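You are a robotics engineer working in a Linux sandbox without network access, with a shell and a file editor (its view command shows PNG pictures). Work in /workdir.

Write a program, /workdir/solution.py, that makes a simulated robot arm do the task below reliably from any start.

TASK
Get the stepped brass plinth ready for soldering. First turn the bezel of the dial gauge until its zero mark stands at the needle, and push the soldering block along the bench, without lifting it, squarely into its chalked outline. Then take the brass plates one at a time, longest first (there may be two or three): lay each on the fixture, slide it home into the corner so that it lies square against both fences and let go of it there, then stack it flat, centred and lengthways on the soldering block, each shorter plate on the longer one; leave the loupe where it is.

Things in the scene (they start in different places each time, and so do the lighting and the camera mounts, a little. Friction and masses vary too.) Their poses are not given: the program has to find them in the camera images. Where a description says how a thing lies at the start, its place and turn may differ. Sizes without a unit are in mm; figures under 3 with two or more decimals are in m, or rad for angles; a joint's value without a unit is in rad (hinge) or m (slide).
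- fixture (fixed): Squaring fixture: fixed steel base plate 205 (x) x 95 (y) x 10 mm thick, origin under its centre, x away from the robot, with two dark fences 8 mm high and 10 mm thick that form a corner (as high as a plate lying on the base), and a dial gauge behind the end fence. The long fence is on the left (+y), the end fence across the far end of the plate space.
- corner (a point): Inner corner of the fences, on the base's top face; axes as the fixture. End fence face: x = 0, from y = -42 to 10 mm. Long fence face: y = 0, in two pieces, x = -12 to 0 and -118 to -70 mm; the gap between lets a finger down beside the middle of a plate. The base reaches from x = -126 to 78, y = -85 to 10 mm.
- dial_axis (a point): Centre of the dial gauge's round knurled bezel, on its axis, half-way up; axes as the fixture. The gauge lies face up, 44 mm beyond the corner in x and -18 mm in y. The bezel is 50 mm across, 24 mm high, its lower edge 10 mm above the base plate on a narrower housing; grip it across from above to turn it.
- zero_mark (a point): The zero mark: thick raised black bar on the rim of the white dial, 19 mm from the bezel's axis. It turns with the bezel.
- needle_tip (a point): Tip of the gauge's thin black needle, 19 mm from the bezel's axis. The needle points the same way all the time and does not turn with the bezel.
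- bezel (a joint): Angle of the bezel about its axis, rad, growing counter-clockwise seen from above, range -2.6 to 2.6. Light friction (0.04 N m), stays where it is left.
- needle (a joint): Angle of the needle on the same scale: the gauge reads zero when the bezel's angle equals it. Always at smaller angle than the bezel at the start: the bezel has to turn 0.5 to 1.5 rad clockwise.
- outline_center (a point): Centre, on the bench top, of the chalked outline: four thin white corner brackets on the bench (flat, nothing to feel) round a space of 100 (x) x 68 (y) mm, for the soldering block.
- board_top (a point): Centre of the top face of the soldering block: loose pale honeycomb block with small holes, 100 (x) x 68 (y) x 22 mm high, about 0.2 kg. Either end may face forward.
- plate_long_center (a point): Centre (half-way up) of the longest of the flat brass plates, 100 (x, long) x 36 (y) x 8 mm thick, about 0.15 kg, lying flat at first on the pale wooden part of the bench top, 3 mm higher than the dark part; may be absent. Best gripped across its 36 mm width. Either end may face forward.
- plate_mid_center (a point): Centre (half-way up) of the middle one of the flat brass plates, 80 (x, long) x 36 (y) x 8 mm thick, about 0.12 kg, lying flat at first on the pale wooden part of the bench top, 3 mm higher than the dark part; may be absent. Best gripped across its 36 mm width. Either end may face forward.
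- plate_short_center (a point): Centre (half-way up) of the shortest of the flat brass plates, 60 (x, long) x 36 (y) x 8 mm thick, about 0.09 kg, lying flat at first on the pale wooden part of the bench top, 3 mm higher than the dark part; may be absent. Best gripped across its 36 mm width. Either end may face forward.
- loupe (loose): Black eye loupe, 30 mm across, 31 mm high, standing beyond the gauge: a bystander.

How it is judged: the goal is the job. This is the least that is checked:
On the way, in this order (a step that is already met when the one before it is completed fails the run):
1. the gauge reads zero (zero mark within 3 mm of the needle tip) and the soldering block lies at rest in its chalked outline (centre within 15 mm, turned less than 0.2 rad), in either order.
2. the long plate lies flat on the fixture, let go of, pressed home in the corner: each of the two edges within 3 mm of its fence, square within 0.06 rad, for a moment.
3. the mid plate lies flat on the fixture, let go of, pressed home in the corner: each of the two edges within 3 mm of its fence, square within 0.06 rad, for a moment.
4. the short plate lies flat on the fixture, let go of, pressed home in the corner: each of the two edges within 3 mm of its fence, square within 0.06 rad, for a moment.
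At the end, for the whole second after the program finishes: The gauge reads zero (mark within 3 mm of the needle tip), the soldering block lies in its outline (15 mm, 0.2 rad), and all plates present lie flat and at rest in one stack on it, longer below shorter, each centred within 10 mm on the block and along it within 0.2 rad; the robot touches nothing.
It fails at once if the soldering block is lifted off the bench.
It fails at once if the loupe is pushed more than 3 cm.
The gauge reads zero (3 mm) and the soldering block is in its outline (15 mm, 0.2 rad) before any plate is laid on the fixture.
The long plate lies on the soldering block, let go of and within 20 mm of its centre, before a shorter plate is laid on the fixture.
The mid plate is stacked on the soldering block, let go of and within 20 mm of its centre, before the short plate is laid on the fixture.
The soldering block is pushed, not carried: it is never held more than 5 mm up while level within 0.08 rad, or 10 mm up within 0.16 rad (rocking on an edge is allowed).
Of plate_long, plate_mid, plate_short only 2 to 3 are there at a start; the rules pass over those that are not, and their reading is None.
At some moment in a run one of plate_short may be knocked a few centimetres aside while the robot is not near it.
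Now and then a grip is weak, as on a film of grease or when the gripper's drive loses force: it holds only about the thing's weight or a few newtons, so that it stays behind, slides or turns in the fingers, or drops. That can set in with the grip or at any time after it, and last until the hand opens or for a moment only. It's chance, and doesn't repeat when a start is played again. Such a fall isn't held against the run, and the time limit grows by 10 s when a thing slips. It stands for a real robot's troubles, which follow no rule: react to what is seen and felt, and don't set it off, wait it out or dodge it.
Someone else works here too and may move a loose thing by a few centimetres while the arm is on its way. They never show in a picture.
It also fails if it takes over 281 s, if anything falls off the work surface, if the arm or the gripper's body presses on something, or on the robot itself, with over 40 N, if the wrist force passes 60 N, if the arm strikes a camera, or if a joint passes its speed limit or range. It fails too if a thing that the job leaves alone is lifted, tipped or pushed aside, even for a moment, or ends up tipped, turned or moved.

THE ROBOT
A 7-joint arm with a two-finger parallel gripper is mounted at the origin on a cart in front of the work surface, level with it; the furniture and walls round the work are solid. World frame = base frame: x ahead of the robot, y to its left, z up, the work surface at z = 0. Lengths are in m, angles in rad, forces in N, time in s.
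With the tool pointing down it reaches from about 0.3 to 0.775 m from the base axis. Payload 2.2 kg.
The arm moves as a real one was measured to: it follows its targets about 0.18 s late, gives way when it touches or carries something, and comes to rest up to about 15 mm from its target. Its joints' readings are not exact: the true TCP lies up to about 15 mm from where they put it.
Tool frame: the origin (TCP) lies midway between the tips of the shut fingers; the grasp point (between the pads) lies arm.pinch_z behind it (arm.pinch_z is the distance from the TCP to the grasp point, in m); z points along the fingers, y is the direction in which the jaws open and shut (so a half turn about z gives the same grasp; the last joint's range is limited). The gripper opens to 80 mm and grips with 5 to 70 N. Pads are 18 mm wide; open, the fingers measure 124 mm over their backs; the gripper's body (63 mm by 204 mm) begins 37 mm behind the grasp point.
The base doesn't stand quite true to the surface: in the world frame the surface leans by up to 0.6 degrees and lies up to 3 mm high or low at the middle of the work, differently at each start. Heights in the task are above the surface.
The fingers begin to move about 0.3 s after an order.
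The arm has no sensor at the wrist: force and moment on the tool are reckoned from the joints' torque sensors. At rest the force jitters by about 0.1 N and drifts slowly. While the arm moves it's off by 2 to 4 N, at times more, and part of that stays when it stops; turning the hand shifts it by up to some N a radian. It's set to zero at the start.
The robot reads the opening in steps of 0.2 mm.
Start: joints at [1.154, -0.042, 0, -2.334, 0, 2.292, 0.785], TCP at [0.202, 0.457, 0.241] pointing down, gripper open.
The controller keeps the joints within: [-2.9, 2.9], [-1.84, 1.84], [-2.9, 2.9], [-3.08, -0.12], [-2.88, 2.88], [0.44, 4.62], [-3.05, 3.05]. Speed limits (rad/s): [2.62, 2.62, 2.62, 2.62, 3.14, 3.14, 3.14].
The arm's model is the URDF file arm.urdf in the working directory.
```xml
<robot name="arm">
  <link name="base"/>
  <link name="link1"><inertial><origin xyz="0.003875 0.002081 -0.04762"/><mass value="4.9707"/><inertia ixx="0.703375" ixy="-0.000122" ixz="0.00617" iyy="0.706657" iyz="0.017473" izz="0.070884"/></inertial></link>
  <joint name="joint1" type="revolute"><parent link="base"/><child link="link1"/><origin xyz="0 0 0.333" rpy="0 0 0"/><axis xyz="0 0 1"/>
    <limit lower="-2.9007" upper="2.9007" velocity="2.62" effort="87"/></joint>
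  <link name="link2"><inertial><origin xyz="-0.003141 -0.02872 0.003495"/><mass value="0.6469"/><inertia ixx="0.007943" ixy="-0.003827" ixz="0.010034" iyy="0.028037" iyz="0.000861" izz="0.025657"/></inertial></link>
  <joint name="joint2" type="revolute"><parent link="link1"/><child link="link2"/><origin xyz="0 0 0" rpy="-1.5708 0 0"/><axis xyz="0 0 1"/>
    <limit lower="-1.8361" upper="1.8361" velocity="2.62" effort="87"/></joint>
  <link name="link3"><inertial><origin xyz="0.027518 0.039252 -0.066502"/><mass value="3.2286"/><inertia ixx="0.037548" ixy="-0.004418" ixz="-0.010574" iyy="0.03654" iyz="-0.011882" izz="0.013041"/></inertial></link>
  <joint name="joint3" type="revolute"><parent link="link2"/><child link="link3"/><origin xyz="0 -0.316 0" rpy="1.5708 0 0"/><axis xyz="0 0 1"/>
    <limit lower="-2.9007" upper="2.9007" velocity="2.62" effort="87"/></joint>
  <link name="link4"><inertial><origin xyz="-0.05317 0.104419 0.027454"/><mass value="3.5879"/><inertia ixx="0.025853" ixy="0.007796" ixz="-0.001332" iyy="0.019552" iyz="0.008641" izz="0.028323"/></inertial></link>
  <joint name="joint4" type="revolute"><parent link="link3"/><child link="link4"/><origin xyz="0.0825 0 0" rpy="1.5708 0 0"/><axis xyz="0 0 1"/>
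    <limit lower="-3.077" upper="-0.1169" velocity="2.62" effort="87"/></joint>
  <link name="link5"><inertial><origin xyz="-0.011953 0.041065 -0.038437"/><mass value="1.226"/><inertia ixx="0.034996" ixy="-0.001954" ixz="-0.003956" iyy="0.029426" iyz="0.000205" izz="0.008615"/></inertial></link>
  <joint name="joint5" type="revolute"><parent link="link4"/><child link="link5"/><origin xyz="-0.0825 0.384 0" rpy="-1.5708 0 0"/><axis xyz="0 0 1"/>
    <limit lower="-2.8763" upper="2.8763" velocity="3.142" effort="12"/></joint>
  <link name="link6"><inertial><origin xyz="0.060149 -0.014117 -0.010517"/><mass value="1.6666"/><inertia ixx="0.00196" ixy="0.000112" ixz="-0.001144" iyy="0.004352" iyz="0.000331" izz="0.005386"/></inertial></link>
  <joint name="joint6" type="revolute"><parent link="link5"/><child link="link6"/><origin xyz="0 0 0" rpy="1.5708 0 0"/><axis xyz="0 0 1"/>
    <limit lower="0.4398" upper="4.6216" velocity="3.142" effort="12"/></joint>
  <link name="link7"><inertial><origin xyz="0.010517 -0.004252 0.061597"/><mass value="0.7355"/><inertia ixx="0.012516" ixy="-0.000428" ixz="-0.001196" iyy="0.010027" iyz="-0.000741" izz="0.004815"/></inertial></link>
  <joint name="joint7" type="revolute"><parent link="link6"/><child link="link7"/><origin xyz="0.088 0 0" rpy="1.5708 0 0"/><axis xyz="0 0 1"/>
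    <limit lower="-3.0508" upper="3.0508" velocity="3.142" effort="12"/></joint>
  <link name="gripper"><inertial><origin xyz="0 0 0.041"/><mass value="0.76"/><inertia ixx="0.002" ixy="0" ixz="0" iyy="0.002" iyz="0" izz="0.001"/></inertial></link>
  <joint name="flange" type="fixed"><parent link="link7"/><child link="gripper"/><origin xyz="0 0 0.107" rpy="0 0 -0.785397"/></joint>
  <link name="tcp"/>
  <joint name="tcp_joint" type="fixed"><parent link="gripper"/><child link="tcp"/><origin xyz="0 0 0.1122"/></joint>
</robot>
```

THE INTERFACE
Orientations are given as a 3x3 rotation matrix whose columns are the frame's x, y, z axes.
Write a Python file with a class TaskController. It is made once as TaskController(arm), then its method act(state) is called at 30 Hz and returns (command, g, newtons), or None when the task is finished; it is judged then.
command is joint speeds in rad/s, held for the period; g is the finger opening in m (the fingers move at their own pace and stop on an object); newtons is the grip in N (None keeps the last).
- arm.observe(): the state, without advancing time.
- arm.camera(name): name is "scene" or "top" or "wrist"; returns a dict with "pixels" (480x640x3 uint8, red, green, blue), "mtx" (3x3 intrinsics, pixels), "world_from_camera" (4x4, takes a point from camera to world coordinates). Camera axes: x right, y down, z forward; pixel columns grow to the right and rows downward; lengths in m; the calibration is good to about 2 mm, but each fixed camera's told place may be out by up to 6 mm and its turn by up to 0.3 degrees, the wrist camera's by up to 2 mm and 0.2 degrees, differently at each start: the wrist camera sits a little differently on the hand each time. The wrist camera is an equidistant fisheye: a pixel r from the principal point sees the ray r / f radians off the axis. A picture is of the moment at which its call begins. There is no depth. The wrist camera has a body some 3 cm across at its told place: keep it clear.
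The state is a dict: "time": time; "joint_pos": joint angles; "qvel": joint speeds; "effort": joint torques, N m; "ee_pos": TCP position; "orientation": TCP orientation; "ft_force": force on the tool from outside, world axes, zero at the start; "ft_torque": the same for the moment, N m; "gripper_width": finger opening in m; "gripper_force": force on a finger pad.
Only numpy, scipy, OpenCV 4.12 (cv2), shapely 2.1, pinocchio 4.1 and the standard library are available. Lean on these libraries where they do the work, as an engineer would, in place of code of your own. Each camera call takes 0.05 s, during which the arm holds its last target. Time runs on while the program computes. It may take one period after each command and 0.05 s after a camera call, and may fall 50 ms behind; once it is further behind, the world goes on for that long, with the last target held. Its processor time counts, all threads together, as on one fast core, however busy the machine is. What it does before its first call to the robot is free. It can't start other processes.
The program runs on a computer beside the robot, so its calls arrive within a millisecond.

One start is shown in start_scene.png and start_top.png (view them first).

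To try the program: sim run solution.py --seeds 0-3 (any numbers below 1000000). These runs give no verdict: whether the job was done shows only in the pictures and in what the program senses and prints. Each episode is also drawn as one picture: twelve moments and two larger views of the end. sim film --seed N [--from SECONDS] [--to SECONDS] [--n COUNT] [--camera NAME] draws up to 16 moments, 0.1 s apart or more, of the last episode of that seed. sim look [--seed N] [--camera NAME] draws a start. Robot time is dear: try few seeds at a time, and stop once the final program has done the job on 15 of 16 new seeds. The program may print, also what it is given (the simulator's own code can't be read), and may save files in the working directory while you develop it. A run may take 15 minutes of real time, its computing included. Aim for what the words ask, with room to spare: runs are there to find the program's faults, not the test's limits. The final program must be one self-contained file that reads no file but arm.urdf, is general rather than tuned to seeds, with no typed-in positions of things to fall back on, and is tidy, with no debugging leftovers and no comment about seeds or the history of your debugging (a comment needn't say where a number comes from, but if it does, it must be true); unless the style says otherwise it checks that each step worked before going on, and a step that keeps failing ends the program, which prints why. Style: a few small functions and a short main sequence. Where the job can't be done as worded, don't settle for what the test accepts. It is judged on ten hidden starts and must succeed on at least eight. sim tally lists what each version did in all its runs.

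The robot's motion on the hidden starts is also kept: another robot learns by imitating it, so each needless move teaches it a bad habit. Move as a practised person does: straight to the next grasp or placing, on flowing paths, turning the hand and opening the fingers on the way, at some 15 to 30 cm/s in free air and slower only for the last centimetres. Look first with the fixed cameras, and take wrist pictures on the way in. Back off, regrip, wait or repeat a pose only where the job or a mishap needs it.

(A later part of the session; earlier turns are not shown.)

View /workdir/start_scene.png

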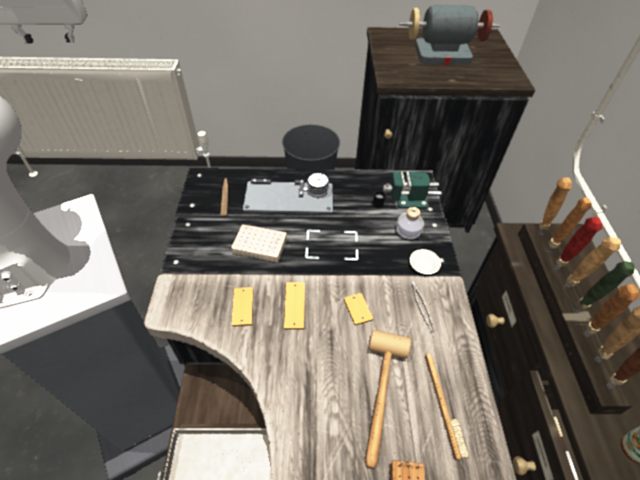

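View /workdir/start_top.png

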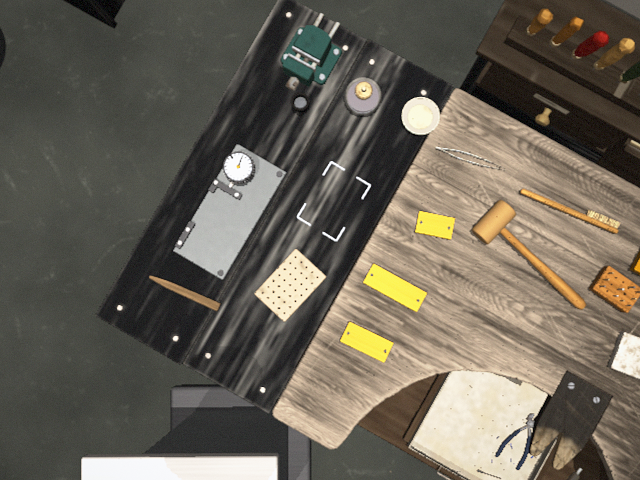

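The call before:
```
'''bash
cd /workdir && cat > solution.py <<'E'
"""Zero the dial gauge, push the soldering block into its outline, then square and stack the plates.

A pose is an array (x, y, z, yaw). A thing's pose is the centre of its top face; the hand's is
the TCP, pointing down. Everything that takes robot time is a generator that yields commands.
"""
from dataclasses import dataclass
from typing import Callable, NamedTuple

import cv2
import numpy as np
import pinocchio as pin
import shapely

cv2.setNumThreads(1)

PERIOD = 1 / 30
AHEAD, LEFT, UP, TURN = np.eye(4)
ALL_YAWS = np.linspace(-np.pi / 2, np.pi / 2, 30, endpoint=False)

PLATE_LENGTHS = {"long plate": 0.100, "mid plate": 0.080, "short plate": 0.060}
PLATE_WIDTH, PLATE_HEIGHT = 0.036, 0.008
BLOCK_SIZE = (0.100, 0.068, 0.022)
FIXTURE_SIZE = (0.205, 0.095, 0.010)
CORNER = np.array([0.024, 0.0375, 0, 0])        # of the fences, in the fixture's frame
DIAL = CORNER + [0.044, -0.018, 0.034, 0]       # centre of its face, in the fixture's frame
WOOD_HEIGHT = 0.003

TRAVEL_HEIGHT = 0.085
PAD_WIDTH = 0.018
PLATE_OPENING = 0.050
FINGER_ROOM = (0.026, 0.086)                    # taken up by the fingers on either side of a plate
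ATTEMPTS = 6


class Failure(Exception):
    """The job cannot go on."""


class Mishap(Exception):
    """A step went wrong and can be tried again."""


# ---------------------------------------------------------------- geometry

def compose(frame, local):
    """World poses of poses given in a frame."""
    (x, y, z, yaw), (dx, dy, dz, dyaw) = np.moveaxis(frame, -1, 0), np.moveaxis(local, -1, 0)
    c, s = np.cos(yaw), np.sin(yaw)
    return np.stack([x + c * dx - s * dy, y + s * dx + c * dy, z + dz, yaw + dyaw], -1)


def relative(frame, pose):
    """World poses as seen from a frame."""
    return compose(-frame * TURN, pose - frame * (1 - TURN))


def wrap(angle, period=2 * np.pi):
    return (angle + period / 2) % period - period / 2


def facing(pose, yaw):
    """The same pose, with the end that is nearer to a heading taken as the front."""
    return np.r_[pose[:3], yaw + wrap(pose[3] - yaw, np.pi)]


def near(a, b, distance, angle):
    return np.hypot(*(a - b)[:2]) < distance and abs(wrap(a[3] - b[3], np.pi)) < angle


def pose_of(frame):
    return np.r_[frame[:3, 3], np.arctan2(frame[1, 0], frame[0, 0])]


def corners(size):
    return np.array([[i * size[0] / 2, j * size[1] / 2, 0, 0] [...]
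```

View /workdir/m.png

```text
1 fix 0.99 sol 1.00 lon 1.00 mid 1.00 sho 1.00 out 1.00 lou 1.00 0.82s n=3 shift 0 | face 0 x1 0.11s
2 fix 0.95 sol 1.00 lon 1.00 mid 1.00 sho 0.59 out 1.00 lou 1.00 0.79s n=2 shift 0 | face 3 x1 0.07s
3 fix 0.98 sol 1.00 lon 0.64 mid 1.00 sho 1.00 out 1.00 lou 1.00 0.79s FAIL the fixture stands on the outline, so the block cannot be pushed into it
4 fix 0.96 sol 1.00 lon 1.00 mid 1.00 sho 1.00 out 1.00 lou 1.00 0.80s n=3 shift 0 | face 0 x1 0.06s
5 fix 0.99 sol 1.00 lon 1.00 mid 0.99 sho 1.00 out 0.97 lou 1.00 0.80s n=3 shift 0 | face 0 x1 0.06s
6 fix 1.00 sol 0.97 lon 0.99 mid 0.76 sho 1.00 out 1.00 lou 1.00 0.74s n=2 shift 0 aside(0.01s) | face 3 x1 0.06s | face 0 x1 0.06s
7 fix 1.00 sol 1.00 lon 1.00 mid 1.00 sho 1.00 out 1.00 lou 1.00 0.73s n=3 shift 0 | face 0 x1 0.06s
8 fix 1.00 sol 1.00 lon 1.00 mid 0.99 sho 1.00 out 1.00 lou 1.00 0.74s n=3 shift 0 | face 0 x1 0.06s | face 3 x1 0.06s
9 fix 0.98 sol 1.00 lon 0.99 mid 1.00 sho 0.59 out 1.00 lou 1.00 0.74s n=2 shift 0 | face 1 x1 0.06s
10 fix 1.00 sol 1.00 lon 1.00 mid 1.00 sho 0.58 out 1.00 lou 1.00 0.75s n=2 shift 0 FAIL there is no clear way to push the block into its outline
11 fix 0.93 sol 1.00 lon 0.99 mid 0.99 sho 1.00 out 0.97 lou 1.00 0.73s n=3 shift 0 FAIL there is no clear way to push the block into its outline
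12 fix 1.00 sol 1.00 lon 1.00 mid 1.00 sho 1.00 out 1.00 lou 1.00 0.74s n=3 shift 0 aside(0.01s) | face 3 x2 0.06s
13 fix 1.00 sol 1.00 lon 0.99 mid 1.00 sho 1.00 out 1.00 lou 1.00 0.73s n=3 shift 0 FAIL there is no clear way to push the block into its outline
14 fix 0.97 sol 1.00 lon 0.66 mid 0.99 sho 1.00 out 1.00 lou 1.00 0.78s n=2 shift 0 | face 0 x1 0.06s | face 1 x1 0.06s
15 fix 0.98 sol 1.00 lon 0.99 mid 0.63 sho 1.00 out 1.00 lou 0.91 0.78s n=2 shift 0 | face 0 x2 0.07s
16 fix 1.00 sol 1.00 lon 1.00 mid 1.00 sho 1.00 out 1.00 lou 1.00 0.79s n=3 shift 0 aside(0.01s) | face 0 x1 0.06s
17 fix 0.99 sol 0.99 lon 0.64 mid 1.00 sho 1.00 out 1.00 lou 1.00 0.79s n=2 shift 0 FAIL there is no clear way to push the block into its outline
18 fix 0.98 sol 1.00 lon 1.00 mid 1.00 sho 1.00 out 1.00 lou 1.00 0.76s n=3 shift 0 aside(0.01s) FAIL there is no clear way to push the block into its outline
19 fix 1.00 sol 1.00 lon 1.00 mid 0.63 sho 1.00 out 1.00 lou 1.00 0.74s n=2 shift 0 FAIL there is no clear way to push the block into its outline
20 fix 0.98 sol 1.00 lon 1.00 mid 1.00 sho 1.00 out 1.00 lou 1.00 0.75s n=3 shift 0 FAIL there is no clear way to push the block into its outline
21 fix 0.97 sol 1.00 lon 1.00 mid 1.00 sho 1.00 out 1.00 lou 1.00 0.77s n=3 shift 0 aside(0.01s) FAIL there is no clear way to push the block into its outline
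22 fix 0.97 sol 1.00 lon 1.00 mid 1.00 sho 1.00 out 1.00 lou 1.00 0.78s n=3 shift 0 | face 0 x2 0.06s
23 fix 0.92 sol 1.00 lon 1.00 mid 0.63 sho 1.00 out 1.00 lou 0.97 0.74s n=2 shift 0 FAIL there is no clear way to push the block into its outline
24 fix 0.99 sol 0.99 lon 1.00 mid 1.00 sho 0.59 out 1.00 lou 0.81 0.72s n=2 shift 0 | face 3 x1 0.06s | face 1 x1 0.06s
25 fix 0.98 sol 1.00 lon 1.00 mid 1.00 sho 0.57 out 1.00 lou 0.94 0.76s n=2 shift 0 FAIL there is no clear way to push the block into its outline
26 fix 0.99 sol 1.00 lon 1.00 mid 1.00 sho 1.00 out 1.00 lou 1.00 0.76s n=3 shift 0 FAIL there is no clear way to push the block into its outline
27 fix 1.00 sol 1.00 lon 1.00 mid 1.00 sho 1.00 out 1.00 lou 1.00 0.77s n=3 shift 0 | face 0 x1 0.07s | face 3 x1 0.06s
28 fix 0.95 sol 0.99 lon 1.00 mid 1.00 sho 1.00 out 1.00 lou 1.00 0.77s n=3 shift 0 | face 3 x1 0.06s | face 0 x1 0.06s
29 fix 0.96 sol 1.00 lon 1.00 mid 1.00 sho 1.00 out 1.00 lou 1.00 0.77s n=3 shift 0 FAIL there is no clear way to push the block into its outline
30 fix 0.94 sol 1.00 lon 1.00 mid 1.00 sho 0.59 out 1.00 lou 1.00 0.77s n=2 shift 0 FAIL there is no clear way to push the block into its outline
31 fix 0.92 sol 1.00 lon 1.00 mid 1.00 sho 1.00 out 1.00 lou 1.00 0.76s n=3 shift 0 | face 0 x2 0.06s
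32 fix 1.00 sol 1.00 lon 0.64 mid 1.00 sho 1.00 out 1.00 lou 0.84 0.77s n=2 shift 0 | face 0 x1 0.06s
33 fix 0.94 sol 1.00 lon 1.00 mid 1.00 sho 0.59 out 1.00 lou 1.00 0.77s n=2 shift 0 | face 0 x1 0.06s
34 fix 0.99 sol 1.00 lon 1.00 mid 1.00 sho 1.00 out 1.00 lou 1.00 0.77s n=3 shift 0 FAIL there is no clear way to push the block into its outline
35 fix 0.98 sol 1.00 lon 1.00 mid 1.00 sho 0.59 out 1.00 lou 1.00 0.76s n=2 shift 0 FAIL there is no clear way to push the block into its outline
36 fix 0.97 sol 1.00 lon 1.00 mid 0.63 sho 1.00 out 1.00 lou 0.84 0.78s n=2 shift 0 FAIL there is no clear way to push the block into its outline
37 fix 1.00 sol 1.00 lon 1.00 mid 0.74 sho 1.00 out 1.00 lou 1.00 0.77s n=2 shift 0 aside(0.01s) | face 0 x1 0.06s
38 fix 1.00 sol 1.00 lon 0.66 mid 1.00 sho 1.00 out 1.00 lou 1.00 0.77s n=2 shift 0 aside(0.01s) | face 0 x1 0.06s
39 fix 1.00 sol 1.00 lon 0.64 mid 1.00 sho 1.00 out 1.00 lou 1.00 0.78s n=2 shift 0 | face 0 x2 0.06s
40 fix 0.98 sol 1.00 lon 0.97 mid 1.00 sho 0.59 out 1.00 lou 1.00 0.76s n=2 shift 0 FAIL there is no clear way to push the block into its outline
41 fix 1.00 sol 1.00 lon 0.63 mid 1.00 sho 0.99 out 1.00 lou 1.00 0.76s n=2 shift 0 FAIL there is no clear way to push the block into its outline
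42 fix 0.95 sol 1.00 lon 1.00 mid 1.00 sho 1.00 out 1.00 lou 1.00 0.77s n=3 shift 0 FAIL there is no clear way to push the block into its outline
43 fix 1.00 sol 1.00 lon 0.63 mid 1.00 sho 1.00 out 1.00 lou 1.00 0.77s n=2 shift 0 | face 0 x1 0.06s
44 fix 0.94 sol 1.00 lon 1.00 mid 0.63 sho 1.00 out 1.00 lou 1.00 0.76s n=2 shift 0 FAIL there is no clear way to push the block into its outline
45 fix 0.86 sol 1.00 lon 1.00 mid 1.00 sho 1.00 out 1.00 lou 1.00 0.77s n=3 shift 0 FAIL there is no clear way to push the block into its outline
46 fix 0.99 sol 0.99 lon 0.99 mid 0.63 sho 1.00 out 1.00 lou 1.00 0.75s n=2 shift 0 | face 3 x1 0.06s | face 0 x1 0.06s
47 fix 0.99 sol 1.00 lon 1.00 mid 0.99 sho 0.99 out 1.00 lou 1.00 0.76s n=3 shift 0 aside(0.01s) | face 0 x1 0.06s
48 fix 0.91 sol 1.00 lon 1.00 mid 1.00 sho 0.58 out 1.00 lou 1.00 0.77s n=2 shift 0 | face 0 x1 0.06s | face 3 x1 0.06s
49 fix 0.98 sol 0.96 lon 1.00 mid 0.99 sho 1.00 out 1.00 lou 1.00 0.75s n=3 shift 0 FAIL there is no clear way to push the block into its outline
50 fix 0.98 sol 1.00 lon 1.00 mid 1.00 sho 1.00 out 1.00 lou 1.00 0.75s n=3 shift 0 FAIL there is no clear way to push the block into its outline
51 fix 0.95 sol 1.00 lon 1.00 mid 0.99 sho 0.58 out 1.00 lou 1.00 0.74s n=2 shift 0 | face 0 x1 0.06s
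52 fix 0.98 sol 1.00 lon 1.00 mid 0.66 sho 1.00 out 0.95 lou 1.00 0.76s n=2 shift 0 aside(0.01s) FAIL there is no clear way to push the block into its outline
53 fix 0.99 sol 0.97 lon 0.66 mid 1.00 sho 1.00 out 1.00 lou 1.00 0.76s n=2 shift 0 | face 0 x1 0.06s | face 1 x1 0.06s
54 fix 0.99 sol 0.99 lon 0.67 mid 1.00 sho 1.00 out 1.00 lou 1.00 0.75s n=2 shift 0 FAIL there is no clear way to push the block into its outline
55 fix 0.95 sol 0.97 lon 1.00 mid 1.00 sho 1.00 out 1.00 lou 0.97 0.74s n=3 shift 0 aside(0.01s) | face 0 x1 0.06s
56 fix 0.87 sol 1.00 lon 1.00 mid 1.00 sho 1.00 out 1.00 lou 1.00 0.75s n=3 shift 0 FAIL there is no clear way to push the block into its outline
57 fix 0.97 sol 0.96 lon 0.72 mid 1.00 sho 1.00 out 1.00 lou 1.00 0.76s n=2 shift 0 | face 3 x2 0.06s
58 fix 0.99 sol 1.00 lon 1.00 mid 0.63 sho 1.00 out 1.00 lou 1.00 0.75s n=2 shift 0 FAIL there is no clear way to push the block into its outline
59 fix 0.95 sol 1.00 lon 1.00 mid 1.00 sho 0.59 out 1.00 lou 1.00 0.74s n=2 shift 0 | face 0 x1 0.06s
60 fix 0.96 sol 1.00 lon 1.00 mid 0.99 sho 0.99 out 1.00 lou 1.00 0.74s n=3 shift 0 FAIL there is no clear way to push the block into its outline
61 fix 0.99 sol 1.00 lon 0.63 mid 1.00 sho 1.00 out 1.00 lou 1.00 0.76s n=2 shift 0 | face 0 x1 0.06s
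62 fix 0.98 sol 1.00 lon 1.00 mid 1.00 sho 0.59 out 1.00 lou 1.00 0.76s n=2 shift 0 | face 0 x1 0.07s
63 fix 0.95 sol 0.99 lon 0.99 mid 0.71 sho 1.00 out 1.00 lou 1.00 0.77s n=2 shift 0 FAIL there is no clear way to push the block into its outline
64 fix 0.96 sol 1.00 lon 1.00 mid 0.97 sho 1.00 out 1.00 lou 1.00 0.76s n=3 shift 0 | face 0 x1 0.07s
65 fix 0.94 sol 1.00 lon 0.66 mid 1.00 sho 1.00 out 1.00 lou 1.00 0.76s n=2 shift 0 FAIL there is no clear way to push the block into its outline
66 fix 1.00 sol 1.00 lon 1.00 mid 1.00 sho 1.00 out 1.00 lou 1.00 0.76s n=3 shift 0 | face 0 x1 0.07s
67 fix 0.94 sol 1.00 lon 0.97 mid 1.00 sho 1.00 out 1.00 lou 1.00 0.77s n=3 shift 0 FAIL there is no clear way to push the block into its outline
68 fix 0.92 sol 1.00 lon 1.00 mid 1.00 sho 1.00 out 0.98 lou 1.00 0.76s n=3 shift 0 aside(0.01s) FAIL there is no clear way to push the block into its outline
69 fix 0.98 sol 0.95 lon 1.00 mid 1.00 sho 1.00 out 1.00 lou 1.00 0.77s n=3 shift 0 | face 0 x1 0.06s
70 fix 0.92 sol 1.00 lon 1.00 mid 1.00 sho 1.00 out 1.00 lou 1.00 0.76s n=3 shift 0 FAIL there is no clear way to push the block into its outline
```

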